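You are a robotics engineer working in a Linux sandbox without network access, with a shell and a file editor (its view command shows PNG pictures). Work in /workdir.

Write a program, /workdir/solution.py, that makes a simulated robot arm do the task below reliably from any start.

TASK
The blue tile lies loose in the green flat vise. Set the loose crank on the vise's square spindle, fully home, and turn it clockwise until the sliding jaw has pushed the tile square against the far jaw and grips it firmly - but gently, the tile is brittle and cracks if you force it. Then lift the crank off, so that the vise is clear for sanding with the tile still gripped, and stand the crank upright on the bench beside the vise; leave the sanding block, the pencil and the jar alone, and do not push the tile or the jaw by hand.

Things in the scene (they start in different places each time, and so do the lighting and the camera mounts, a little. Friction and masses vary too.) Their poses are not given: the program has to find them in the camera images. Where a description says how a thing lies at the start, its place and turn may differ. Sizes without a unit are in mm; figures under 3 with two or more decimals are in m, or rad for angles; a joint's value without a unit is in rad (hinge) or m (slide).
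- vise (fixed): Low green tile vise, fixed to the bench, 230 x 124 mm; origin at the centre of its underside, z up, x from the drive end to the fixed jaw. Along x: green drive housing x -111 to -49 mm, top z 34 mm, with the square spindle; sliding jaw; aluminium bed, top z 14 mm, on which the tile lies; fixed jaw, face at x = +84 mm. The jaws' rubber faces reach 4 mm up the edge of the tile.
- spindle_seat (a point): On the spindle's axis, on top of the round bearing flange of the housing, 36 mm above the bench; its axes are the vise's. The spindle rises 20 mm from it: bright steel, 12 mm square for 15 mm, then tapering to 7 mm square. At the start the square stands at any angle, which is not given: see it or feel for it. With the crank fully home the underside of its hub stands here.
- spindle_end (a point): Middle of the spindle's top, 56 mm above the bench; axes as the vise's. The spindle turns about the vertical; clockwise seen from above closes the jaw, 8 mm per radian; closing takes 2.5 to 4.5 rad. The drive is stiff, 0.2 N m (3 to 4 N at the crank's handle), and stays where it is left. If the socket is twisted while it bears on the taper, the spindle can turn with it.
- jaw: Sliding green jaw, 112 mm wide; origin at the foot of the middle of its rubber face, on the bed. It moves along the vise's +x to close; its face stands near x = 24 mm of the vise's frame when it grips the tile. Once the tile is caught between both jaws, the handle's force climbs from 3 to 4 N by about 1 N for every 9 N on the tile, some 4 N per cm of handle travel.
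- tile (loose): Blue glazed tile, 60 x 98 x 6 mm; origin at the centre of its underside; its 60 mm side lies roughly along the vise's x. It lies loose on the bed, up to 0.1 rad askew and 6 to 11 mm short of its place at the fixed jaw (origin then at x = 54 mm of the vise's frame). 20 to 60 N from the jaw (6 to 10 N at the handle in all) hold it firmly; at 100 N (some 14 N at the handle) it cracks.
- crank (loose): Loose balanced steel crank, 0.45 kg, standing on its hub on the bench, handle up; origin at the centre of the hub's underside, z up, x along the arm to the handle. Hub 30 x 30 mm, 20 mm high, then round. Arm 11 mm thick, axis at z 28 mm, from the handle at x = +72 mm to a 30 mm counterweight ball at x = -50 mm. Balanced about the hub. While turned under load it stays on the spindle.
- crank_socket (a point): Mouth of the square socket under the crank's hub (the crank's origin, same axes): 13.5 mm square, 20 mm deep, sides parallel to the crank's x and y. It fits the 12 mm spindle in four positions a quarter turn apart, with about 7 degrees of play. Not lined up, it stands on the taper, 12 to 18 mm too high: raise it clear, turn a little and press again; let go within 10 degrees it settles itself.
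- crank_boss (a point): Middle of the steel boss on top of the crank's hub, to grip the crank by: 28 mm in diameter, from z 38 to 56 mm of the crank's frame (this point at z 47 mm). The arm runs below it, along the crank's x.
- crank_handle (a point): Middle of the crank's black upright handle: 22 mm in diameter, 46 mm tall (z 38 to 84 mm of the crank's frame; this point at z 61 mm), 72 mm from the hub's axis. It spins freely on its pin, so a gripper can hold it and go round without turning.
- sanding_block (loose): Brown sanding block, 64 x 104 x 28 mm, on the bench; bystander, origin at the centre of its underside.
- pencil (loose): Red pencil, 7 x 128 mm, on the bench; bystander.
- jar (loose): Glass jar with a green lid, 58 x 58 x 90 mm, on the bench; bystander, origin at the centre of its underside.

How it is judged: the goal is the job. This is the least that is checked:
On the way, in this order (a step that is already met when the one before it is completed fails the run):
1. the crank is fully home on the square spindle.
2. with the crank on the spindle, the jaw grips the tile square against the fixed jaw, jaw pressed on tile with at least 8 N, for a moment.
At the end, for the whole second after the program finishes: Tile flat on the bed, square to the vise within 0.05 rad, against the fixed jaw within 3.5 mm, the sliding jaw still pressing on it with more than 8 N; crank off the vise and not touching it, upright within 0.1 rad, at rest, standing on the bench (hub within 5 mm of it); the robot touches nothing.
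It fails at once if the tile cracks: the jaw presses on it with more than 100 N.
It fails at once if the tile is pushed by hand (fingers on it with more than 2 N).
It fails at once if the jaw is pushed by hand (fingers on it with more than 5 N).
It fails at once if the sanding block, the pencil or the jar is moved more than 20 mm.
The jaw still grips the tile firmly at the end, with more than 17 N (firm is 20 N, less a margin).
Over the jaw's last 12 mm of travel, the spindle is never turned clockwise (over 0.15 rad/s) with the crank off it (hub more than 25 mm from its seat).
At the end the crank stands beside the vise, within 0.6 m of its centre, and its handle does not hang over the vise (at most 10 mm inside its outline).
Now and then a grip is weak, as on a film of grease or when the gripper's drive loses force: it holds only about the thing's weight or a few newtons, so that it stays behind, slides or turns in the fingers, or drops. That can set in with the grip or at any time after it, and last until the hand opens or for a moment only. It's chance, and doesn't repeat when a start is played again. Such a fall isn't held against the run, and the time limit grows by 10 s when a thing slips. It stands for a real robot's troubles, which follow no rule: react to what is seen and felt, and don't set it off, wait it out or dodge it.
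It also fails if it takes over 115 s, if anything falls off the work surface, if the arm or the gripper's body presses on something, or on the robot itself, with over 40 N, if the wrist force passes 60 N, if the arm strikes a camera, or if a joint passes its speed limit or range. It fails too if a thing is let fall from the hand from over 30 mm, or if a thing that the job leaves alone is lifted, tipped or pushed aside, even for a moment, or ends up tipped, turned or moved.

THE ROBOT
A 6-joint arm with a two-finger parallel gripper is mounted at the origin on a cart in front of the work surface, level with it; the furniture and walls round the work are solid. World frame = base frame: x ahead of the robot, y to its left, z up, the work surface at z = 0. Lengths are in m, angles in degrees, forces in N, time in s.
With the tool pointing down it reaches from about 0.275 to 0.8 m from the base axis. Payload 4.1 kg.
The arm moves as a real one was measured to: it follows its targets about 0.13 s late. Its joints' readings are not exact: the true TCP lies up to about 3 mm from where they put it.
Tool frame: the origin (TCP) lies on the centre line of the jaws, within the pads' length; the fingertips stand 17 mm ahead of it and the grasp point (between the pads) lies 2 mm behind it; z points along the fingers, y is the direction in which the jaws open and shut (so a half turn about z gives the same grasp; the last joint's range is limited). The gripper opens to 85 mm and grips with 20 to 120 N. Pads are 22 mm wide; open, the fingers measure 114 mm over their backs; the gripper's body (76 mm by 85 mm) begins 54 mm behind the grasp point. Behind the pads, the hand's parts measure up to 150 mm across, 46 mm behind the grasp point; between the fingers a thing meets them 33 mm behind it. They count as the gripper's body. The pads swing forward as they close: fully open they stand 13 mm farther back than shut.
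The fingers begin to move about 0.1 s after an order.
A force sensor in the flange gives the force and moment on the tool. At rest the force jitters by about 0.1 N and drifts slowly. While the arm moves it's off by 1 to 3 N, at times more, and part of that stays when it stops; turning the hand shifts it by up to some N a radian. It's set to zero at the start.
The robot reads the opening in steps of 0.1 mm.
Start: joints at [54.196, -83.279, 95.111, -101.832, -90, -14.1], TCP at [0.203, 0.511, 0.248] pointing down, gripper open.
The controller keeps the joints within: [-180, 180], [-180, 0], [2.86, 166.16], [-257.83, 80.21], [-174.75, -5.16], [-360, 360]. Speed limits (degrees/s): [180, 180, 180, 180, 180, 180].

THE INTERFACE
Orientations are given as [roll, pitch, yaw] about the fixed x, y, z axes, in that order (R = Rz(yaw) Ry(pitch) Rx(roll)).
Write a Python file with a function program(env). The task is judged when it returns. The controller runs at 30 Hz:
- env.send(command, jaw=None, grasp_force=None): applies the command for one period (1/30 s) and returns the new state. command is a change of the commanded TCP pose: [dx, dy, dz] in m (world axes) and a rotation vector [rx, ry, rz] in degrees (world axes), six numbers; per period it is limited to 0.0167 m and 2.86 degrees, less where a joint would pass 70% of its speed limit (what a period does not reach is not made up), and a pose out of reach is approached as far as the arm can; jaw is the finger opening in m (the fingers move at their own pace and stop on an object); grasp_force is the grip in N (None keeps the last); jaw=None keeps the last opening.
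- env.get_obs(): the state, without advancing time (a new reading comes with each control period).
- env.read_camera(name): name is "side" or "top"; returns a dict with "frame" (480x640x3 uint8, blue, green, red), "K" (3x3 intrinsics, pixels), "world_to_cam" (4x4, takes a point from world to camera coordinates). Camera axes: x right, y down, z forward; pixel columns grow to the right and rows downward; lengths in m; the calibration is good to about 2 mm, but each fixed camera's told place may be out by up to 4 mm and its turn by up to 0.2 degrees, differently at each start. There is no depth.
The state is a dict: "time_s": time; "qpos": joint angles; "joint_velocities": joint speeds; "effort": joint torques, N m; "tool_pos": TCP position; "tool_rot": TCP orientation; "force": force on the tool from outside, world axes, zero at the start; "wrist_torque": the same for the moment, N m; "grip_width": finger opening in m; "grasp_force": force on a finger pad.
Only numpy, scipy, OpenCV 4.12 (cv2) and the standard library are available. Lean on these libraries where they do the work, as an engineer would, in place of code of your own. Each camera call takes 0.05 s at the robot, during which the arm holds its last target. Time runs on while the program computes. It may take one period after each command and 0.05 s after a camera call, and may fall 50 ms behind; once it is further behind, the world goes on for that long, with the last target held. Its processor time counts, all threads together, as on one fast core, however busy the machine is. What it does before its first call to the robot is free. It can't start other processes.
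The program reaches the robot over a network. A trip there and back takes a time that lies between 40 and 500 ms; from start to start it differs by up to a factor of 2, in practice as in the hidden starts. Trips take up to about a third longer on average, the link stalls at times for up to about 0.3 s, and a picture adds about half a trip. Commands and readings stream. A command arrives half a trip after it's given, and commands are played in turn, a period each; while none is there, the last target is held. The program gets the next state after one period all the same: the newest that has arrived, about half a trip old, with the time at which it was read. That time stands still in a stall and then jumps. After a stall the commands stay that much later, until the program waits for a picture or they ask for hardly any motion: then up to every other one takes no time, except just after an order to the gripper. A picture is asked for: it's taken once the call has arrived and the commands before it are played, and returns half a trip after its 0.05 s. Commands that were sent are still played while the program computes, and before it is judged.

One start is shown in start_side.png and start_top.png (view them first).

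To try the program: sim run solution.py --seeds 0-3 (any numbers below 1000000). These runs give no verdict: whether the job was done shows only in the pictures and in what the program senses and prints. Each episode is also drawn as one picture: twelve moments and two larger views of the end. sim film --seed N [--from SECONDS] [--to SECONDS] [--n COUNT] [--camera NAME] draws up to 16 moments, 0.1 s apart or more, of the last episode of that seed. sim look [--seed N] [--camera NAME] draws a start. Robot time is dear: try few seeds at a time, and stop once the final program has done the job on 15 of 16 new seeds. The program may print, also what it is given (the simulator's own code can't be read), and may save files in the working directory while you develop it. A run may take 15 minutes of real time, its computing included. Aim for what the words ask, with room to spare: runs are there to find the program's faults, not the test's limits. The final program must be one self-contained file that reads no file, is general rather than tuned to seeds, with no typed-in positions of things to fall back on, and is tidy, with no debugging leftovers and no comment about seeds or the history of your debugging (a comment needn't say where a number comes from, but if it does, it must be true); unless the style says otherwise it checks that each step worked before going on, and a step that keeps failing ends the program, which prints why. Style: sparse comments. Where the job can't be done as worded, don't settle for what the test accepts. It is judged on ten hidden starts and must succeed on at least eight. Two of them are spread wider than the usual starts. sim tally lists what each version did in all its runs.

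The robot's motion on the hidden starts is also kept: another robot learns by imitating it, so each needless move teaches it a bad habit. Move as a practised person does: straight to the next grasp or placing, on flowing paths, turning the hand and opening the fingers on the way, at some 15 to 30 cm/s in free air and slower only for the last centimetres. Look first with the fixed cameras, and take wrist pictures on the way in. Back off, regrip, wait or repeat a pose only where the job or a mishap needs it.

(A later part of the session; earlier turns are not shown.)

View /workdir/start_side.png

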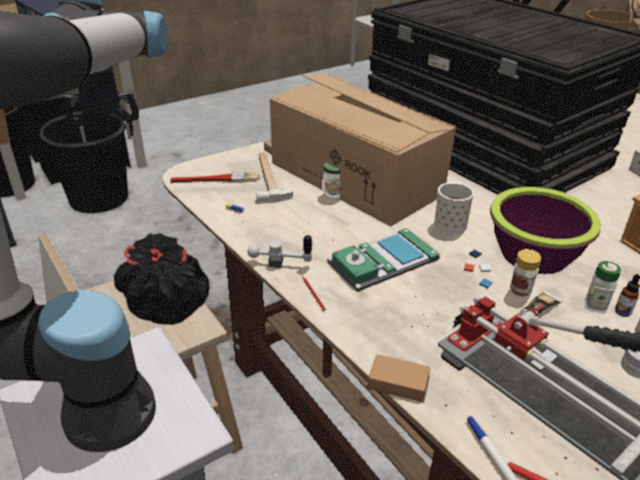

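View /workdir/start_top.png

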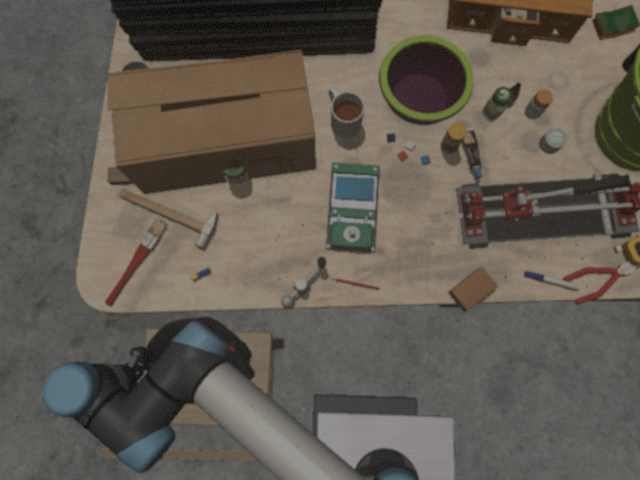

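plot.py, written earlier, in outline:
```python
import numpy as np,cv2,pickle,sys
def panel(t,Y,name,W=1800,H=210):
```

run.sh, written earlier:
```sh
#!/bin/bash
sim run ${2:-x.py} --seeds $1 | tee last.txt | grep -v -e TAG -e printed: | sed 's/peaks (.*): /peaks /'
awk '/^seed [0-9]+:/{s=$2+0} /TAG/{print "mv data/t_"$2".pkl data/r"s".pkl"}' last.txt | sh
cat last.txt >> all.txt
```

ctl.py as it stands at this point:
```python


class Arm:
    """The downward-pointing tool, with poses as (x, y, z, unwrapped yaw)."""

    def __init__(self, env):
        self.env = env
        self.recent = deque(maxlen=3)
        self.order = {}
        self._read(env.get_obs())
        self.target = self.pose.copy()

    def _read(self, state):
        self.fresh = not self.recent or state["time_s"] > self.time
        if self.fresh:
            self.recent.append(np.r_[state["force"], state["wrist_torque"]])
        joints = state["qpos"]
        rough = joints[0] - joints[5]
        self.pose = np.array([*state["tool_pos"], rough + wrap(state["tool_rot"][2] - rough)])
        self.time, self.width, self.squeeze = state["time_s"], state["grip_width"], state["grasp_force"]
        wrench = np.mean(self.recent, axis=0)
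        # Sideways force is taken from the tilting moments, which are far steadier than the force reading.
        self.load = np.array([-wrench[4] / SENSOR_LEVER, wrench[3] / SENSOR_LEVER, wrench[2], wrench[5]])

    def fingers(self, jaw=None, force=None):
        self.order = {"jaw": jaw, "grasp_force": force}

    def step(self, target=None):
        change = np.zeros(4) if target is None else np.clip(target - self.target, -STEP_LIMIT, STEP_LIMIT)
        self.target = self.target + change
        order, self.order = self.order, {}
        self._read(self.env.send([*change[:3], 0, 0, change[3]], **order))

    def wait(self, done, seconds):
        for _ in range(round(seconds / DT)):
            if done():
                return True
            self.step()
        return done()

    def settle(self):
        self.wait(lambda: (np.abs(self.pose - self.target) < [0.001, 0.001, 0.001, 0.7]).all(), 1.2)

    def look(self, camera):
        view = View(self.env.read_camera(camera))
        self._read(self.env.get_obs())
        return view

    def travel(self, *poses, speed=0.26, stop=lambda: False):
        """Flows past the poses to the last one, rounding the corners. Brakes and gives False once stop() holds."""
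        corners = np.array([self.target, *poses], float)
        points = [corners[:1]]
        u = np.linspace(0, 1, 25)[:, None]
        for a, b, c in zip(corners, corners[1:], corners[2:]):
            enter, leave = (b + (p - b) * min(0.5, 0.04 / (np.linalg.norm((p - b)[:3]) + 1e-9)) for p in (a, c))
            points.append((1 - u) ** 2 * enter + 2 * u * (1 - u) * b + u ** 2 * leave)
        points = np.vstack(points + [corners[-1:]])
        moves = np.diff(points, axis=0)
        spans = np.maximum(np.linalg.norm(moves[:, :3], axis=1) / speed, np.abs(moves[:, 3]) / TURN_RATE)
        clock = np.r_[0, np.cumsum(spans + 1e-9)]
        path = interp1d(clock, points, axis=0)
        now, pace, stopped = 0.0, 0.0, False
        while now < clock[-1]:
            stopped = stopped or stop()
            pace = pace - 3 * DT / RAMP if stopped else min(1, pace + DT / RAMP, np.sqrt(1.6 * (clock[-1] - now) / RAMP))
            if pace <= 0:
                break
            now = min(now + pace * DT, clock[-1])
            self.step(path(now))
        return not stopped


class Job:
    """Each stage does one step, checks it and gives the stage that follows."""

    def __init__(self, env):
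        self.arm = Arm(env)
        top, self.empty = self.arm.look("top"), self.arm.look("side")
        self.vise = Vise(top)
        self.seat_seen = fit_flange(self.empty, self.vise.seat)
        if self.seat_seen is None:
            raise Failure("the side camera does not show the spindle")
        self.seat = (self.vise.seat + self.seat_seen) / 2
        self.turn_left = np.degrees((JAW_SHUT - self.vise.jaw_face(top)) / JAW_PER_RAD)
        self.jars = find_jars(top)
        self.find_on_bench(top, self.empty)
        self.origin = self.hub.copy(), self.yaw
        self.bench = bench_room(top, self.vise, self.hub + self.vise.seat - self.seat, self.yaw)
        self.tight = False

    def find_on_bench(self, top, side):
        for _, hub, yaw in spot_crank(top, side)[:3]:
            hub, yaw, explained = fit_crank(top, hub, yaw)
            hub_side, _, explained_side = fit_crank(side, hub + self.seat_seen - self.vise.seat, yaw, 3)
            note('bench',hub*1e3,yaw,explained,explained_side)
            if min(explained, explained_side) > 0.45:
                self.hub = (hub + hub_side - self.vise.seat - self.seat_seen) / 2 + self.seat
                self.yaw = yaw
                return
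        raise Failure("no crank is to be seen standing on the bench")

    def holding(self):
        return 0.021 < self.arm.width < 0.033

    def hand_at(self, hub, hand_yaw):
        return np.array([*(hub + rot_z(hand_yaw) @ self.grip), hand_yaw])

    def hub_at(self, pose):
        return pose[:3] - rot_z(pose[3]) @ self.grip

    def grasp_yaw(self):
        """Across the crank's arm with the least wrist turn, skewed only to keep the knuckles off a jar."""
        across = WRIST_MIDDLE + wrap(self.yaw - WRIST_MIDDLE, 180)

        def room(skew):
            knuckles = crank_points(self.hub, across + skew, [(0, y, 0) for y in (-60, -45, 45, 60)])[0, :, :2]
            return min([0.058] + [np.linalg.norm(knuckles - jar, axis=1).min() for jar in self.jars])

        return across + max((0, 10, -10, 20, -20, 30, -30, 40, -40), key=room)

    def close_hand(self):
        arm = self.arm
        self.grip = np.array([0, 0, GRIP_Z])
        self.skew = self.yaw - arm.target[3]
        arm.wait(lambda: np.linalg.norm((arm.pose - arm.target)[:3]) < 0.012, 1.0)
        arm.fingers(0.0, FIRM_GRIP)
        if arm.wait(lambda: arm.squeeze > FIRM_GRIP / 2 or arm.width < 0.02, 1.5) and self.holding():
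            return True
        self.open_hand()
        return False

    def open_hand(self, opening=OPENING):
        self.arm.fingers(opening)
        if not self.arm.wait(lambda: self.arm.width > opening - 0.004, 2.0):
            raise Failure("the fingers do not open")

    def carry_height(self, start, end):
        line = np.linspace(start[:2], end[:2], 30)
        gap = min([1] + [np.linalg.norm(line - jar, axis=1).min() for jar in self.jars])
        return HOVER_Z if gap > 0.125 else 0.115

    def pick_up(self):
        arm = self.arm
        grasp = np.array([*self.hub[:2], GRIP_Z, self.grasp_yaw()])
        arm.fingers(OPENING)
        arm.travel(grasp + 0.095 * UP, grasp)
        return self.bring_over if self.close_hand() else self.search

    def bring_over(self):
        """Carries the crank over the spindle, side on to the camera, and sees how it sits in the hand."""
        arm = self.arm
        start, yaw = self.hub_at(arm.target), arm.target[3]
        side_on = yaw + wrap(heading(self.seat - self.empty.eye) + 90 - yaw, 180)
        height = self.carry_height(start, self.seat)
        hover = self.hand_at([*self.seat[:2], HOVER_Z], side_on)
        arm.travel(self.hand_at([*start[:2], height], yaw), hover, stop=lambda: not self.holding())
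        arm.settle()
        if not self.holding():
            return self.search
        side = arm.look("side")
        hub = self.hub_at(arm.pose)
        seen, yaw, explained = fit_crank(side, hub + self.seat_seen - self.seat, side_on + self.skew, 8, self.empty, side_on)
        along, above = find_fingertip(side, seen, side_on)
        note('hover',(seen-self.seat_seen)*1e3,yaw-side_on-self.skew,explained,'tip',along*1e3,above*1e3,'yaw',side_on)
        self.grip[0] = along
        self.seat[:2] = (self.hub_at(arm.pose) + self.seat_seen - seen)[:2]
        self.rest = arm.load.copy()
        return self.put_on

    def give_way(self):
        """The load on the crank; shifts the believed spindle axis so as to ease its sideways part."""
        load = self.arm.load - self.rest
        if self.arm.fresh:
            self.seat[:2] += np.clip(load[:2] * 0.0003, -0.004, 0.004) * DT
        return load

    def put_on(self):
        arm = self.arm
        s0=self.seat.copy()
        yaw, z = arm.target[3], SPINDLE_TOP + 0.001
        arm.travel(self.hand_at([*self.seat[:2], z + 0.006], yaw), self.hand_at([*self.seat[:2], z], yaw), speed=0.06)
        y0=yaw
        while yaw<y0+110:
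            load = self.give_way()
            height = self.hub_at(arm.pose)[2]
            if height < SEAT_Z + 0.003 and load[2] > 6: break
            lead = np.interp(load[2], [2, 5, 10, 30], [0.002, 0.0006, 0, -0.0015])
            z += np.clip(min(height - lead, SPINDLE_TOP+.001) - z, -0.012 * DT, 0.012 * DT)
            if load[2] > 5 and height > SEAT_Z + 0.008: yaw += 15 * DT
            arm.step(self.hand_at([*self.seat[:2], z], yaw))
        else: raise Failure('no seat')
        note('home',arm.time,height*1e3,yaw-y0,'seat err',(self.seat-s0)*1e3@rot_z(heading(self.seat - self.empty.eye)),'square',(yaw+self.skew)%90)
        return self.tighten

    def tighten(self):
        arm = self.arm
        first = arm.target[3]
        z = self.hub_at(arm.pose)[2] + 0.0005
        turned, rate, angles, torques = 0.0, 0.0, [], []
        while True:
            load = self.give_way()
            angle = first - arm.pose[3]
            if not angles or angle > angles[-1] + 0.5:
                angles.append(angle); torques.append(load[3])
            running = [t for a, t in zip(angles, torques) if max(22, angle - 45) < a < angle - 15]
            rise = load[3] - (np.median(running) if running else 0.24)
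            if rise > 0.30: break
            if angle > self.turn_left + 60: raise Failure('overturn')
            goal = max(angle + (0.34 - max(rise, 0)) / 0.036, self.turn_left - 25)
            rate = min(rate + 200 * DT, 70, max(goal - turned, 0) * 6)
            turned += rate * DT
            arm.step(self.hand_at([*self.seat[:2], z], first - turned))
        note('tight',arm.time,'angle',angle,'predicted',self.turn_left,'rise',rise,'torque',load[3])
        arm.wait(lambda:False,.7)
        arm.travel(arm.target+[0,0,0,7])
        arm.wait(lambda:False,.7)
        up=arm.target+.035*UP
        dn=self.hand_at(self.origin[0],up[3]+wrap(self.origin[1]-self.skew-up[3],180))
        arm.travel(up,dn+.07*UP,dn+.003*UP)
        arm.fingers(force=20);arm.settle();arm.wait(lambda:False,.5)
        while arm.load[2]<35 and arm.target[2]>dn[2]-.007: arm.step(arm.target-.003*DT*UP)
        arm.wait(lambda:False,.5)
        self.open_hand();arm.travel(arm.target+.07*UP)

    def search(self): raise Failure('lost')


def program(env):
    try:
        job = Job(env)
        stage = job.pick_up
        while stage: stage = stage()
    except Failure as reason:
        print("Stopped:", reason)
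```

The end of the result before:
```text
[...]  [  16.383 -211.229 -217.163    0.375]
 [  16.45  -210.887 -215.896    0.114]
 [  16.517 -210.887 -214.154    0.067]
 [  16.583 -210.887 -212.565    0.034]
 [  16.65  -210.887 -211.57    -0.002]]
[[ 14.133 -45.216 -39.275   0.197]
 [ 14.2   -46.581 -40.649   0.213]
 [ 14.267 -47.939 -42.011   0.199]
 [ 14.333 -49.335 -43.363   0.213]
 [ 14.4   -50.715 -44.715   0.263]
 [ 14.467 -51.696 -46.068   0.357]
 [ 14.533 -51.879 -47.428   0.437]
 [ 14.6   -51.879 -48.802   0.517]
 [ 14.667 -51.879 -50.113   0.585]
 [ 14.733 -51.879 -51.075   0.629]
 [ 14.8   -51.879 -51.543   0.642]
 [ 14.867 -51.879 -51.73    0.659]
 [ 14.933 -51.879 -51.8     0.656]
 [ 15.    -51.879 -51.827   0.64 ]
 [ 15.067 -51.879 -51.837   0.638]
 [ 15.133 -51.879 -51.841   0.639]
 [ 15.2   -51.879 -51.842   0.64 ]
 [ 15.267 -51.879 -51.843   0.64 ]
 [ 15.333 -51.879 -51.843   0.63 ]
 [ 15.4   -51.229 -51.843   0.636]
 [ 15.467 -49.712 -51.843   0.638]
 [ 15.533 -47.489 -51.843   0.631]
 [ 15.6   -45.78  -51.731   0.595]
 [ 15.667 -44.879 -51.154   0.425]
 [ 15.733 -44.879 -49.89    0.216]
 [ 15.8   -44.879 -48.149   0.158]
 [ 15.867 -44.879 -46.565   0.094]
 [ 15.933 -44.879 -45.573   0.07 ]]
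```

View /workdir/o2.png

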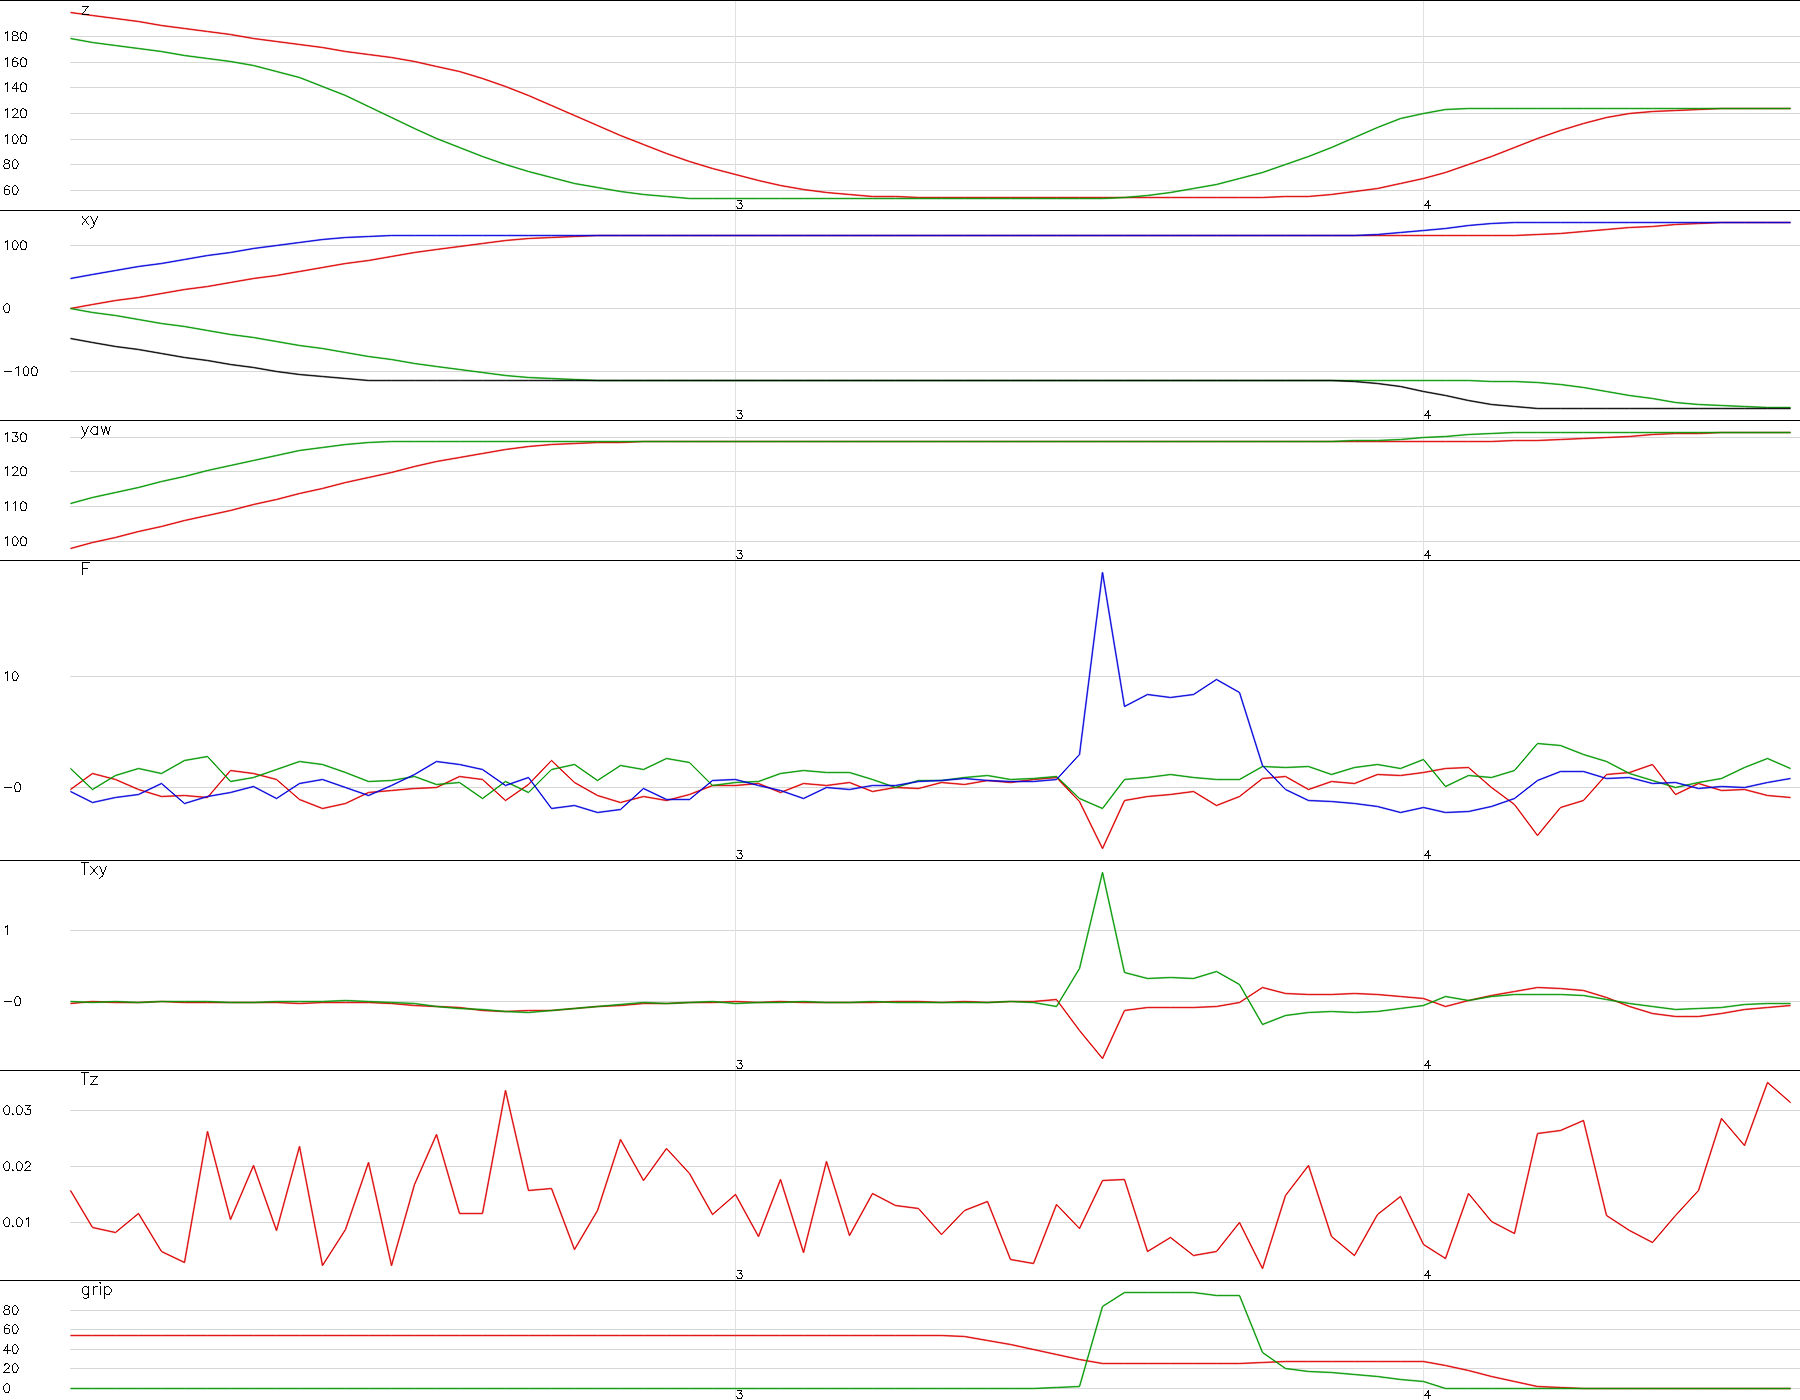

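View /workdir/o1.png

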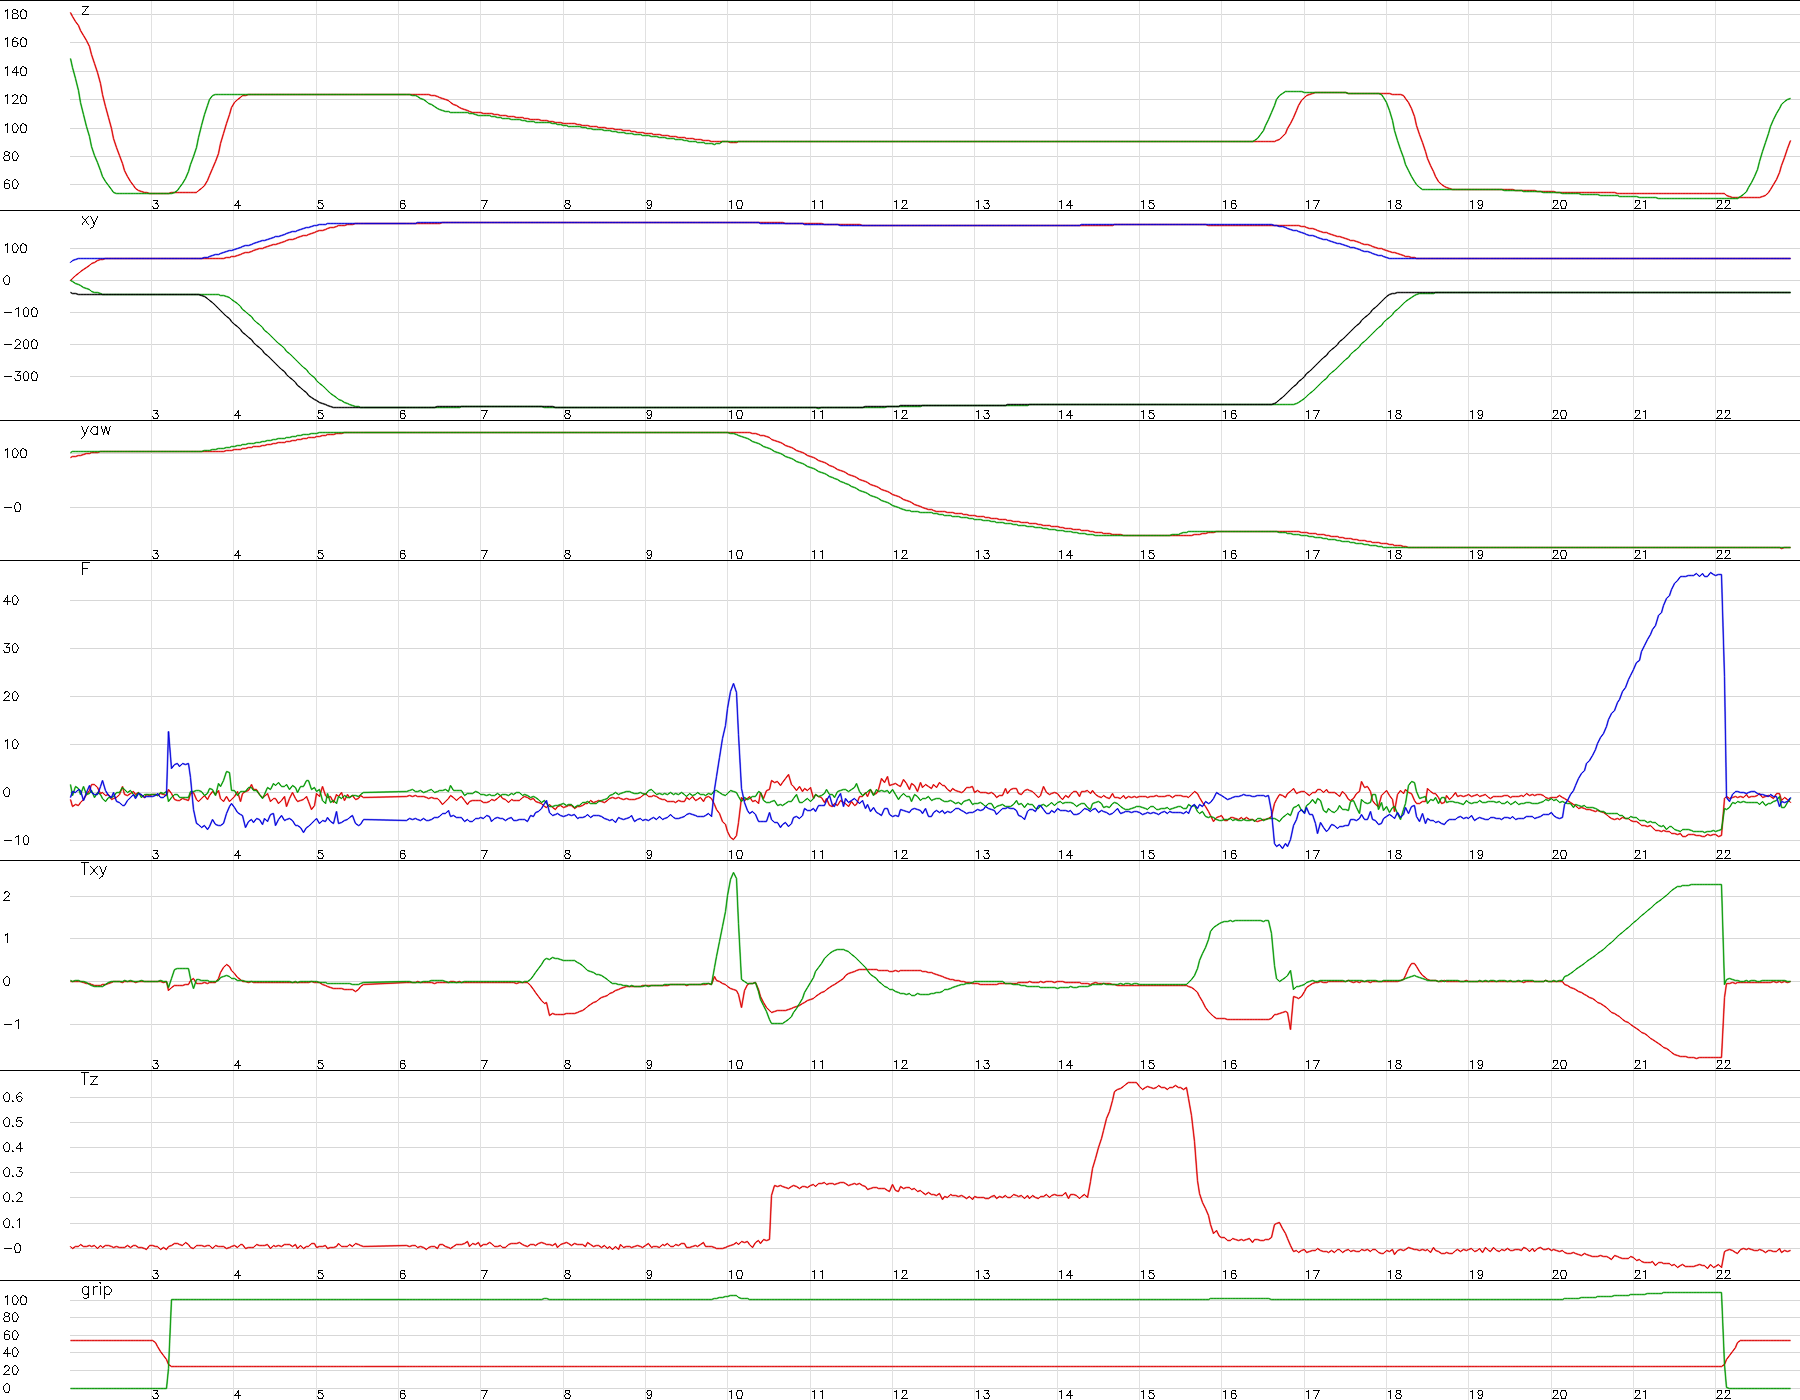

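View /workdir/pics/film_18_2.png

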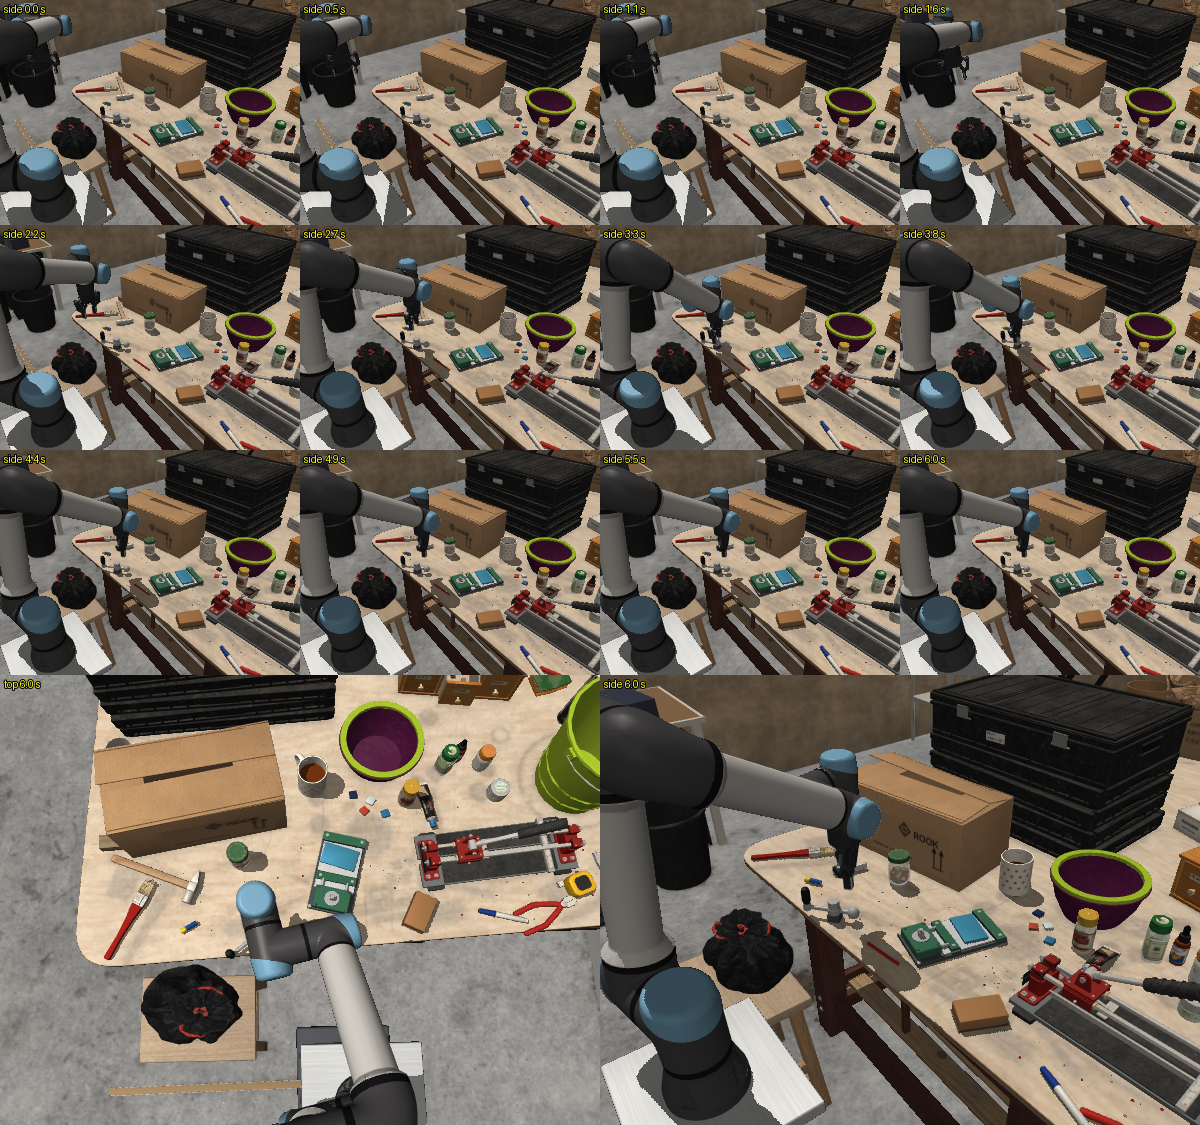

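```bash
cd /workdir; python3 - <<'E'
s=open('ctl.py').read()
s=s.replace('(0.34 - max(rise, 0)) / 0.036, self.turn_left - 25','(0.34 - max(rise, 0)) / 0.06, self.turn_left - 28').replace('0.0003,','0.00018,')
s=s.replace('''        arm.travel(arm.target+[0,0,0,7])
        arm.wait(lambda:False,.7)
''','''        y=arm.target[3]
        for d in np.r_[np.linspace(0,13,70),np.full(120,13),np.linspace(13,0,70),np.zeros(10),np.linspace(0,12,15),np.full(45,12),np.linspace(12,0,60),np.zeros(10),np.linspace(0,12,15)]:
            self.give_way();arm.step(self.hand_at([*self.seat[:2], z], y+d))
''').replace('arm.fingers(force=20)','arm.fingers(0.0,20)').replace('arm.load[2]<35','arm.load[2]<30')
open('ctl1.py','w').write(s)
E
cat head.py per.py ctl1.py dev.py > x.py; ./run.sh 4-5; cat > t6.py <<'E'
from plot import *
ims=[]
for i in sys.argv[1:]:
    t,c,p,y,F,T,w,gf=arrays(pickle.load(open(f'data/r{i}.pkl','rb'))[0])
    m=np.flatnonzero((y<y.min()+16)&(p[:,2]<.095));a=y.min()+16-y[m]
    ims.append(panel(np.r_[0,a,17],np.r_[0,T[m,2],0],'Tz vs angle',H=400));ims.append(panel(t,np.c_[F[:,2],gf/3,T[:,2]*50,(p[:,2]*1e3-90).clip(-5,25)],'Fz grip/3 Tz*50 z',H=400))
cv2.imwrite('o.png',np.vstack(ims))
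E
python3 t6.py 4 5
```

View /workdir/o.png

```text
seed 4: ran (41.44 s, 0.6 s of it while the program computed)
  peaks {'wrist_N': 40.29, 'joint_speed': 0.39}
    bench [436.13 387.64   0.  ] 45.26 0.81 0.85
    hover [-2.15 -5.21 33.56] -1.22 0.86 tip -3.0 45.75 yaw -42.29
    home 14.07 36.48 50.0 seat err [-0.83  0.06  0.  ] square 7.71
    tight 18.83 angle 164.03 predicted 168.31 rise 0.31 torque 0.55
seed 5: ran (43.13 s, 0.48 s of it while the program computed)
  peaks {'wrist_N': 39.43, 'joint_speed': 0.39}
    bench [577.87 246.86   0.  ] 340.58 0.84 0.81
    hover [1.000e-02 2.100e-01 3.365e+01] -1.43 0.84 tip 0.25 46.5 yaw -36.63
    home 14.68 37.82 33.5 seat err [ 0.12 -0.23  0.  ] square 86.87
    tight 21.08 angle 235.7 predicted 238.14 rise 0.3 torque 0.61
seed 4 drawn, picture: /workdir/pics/film_20_4.png
seed 5 drawn, picture: /workdir/pics/film_20_5.png
2 run
```

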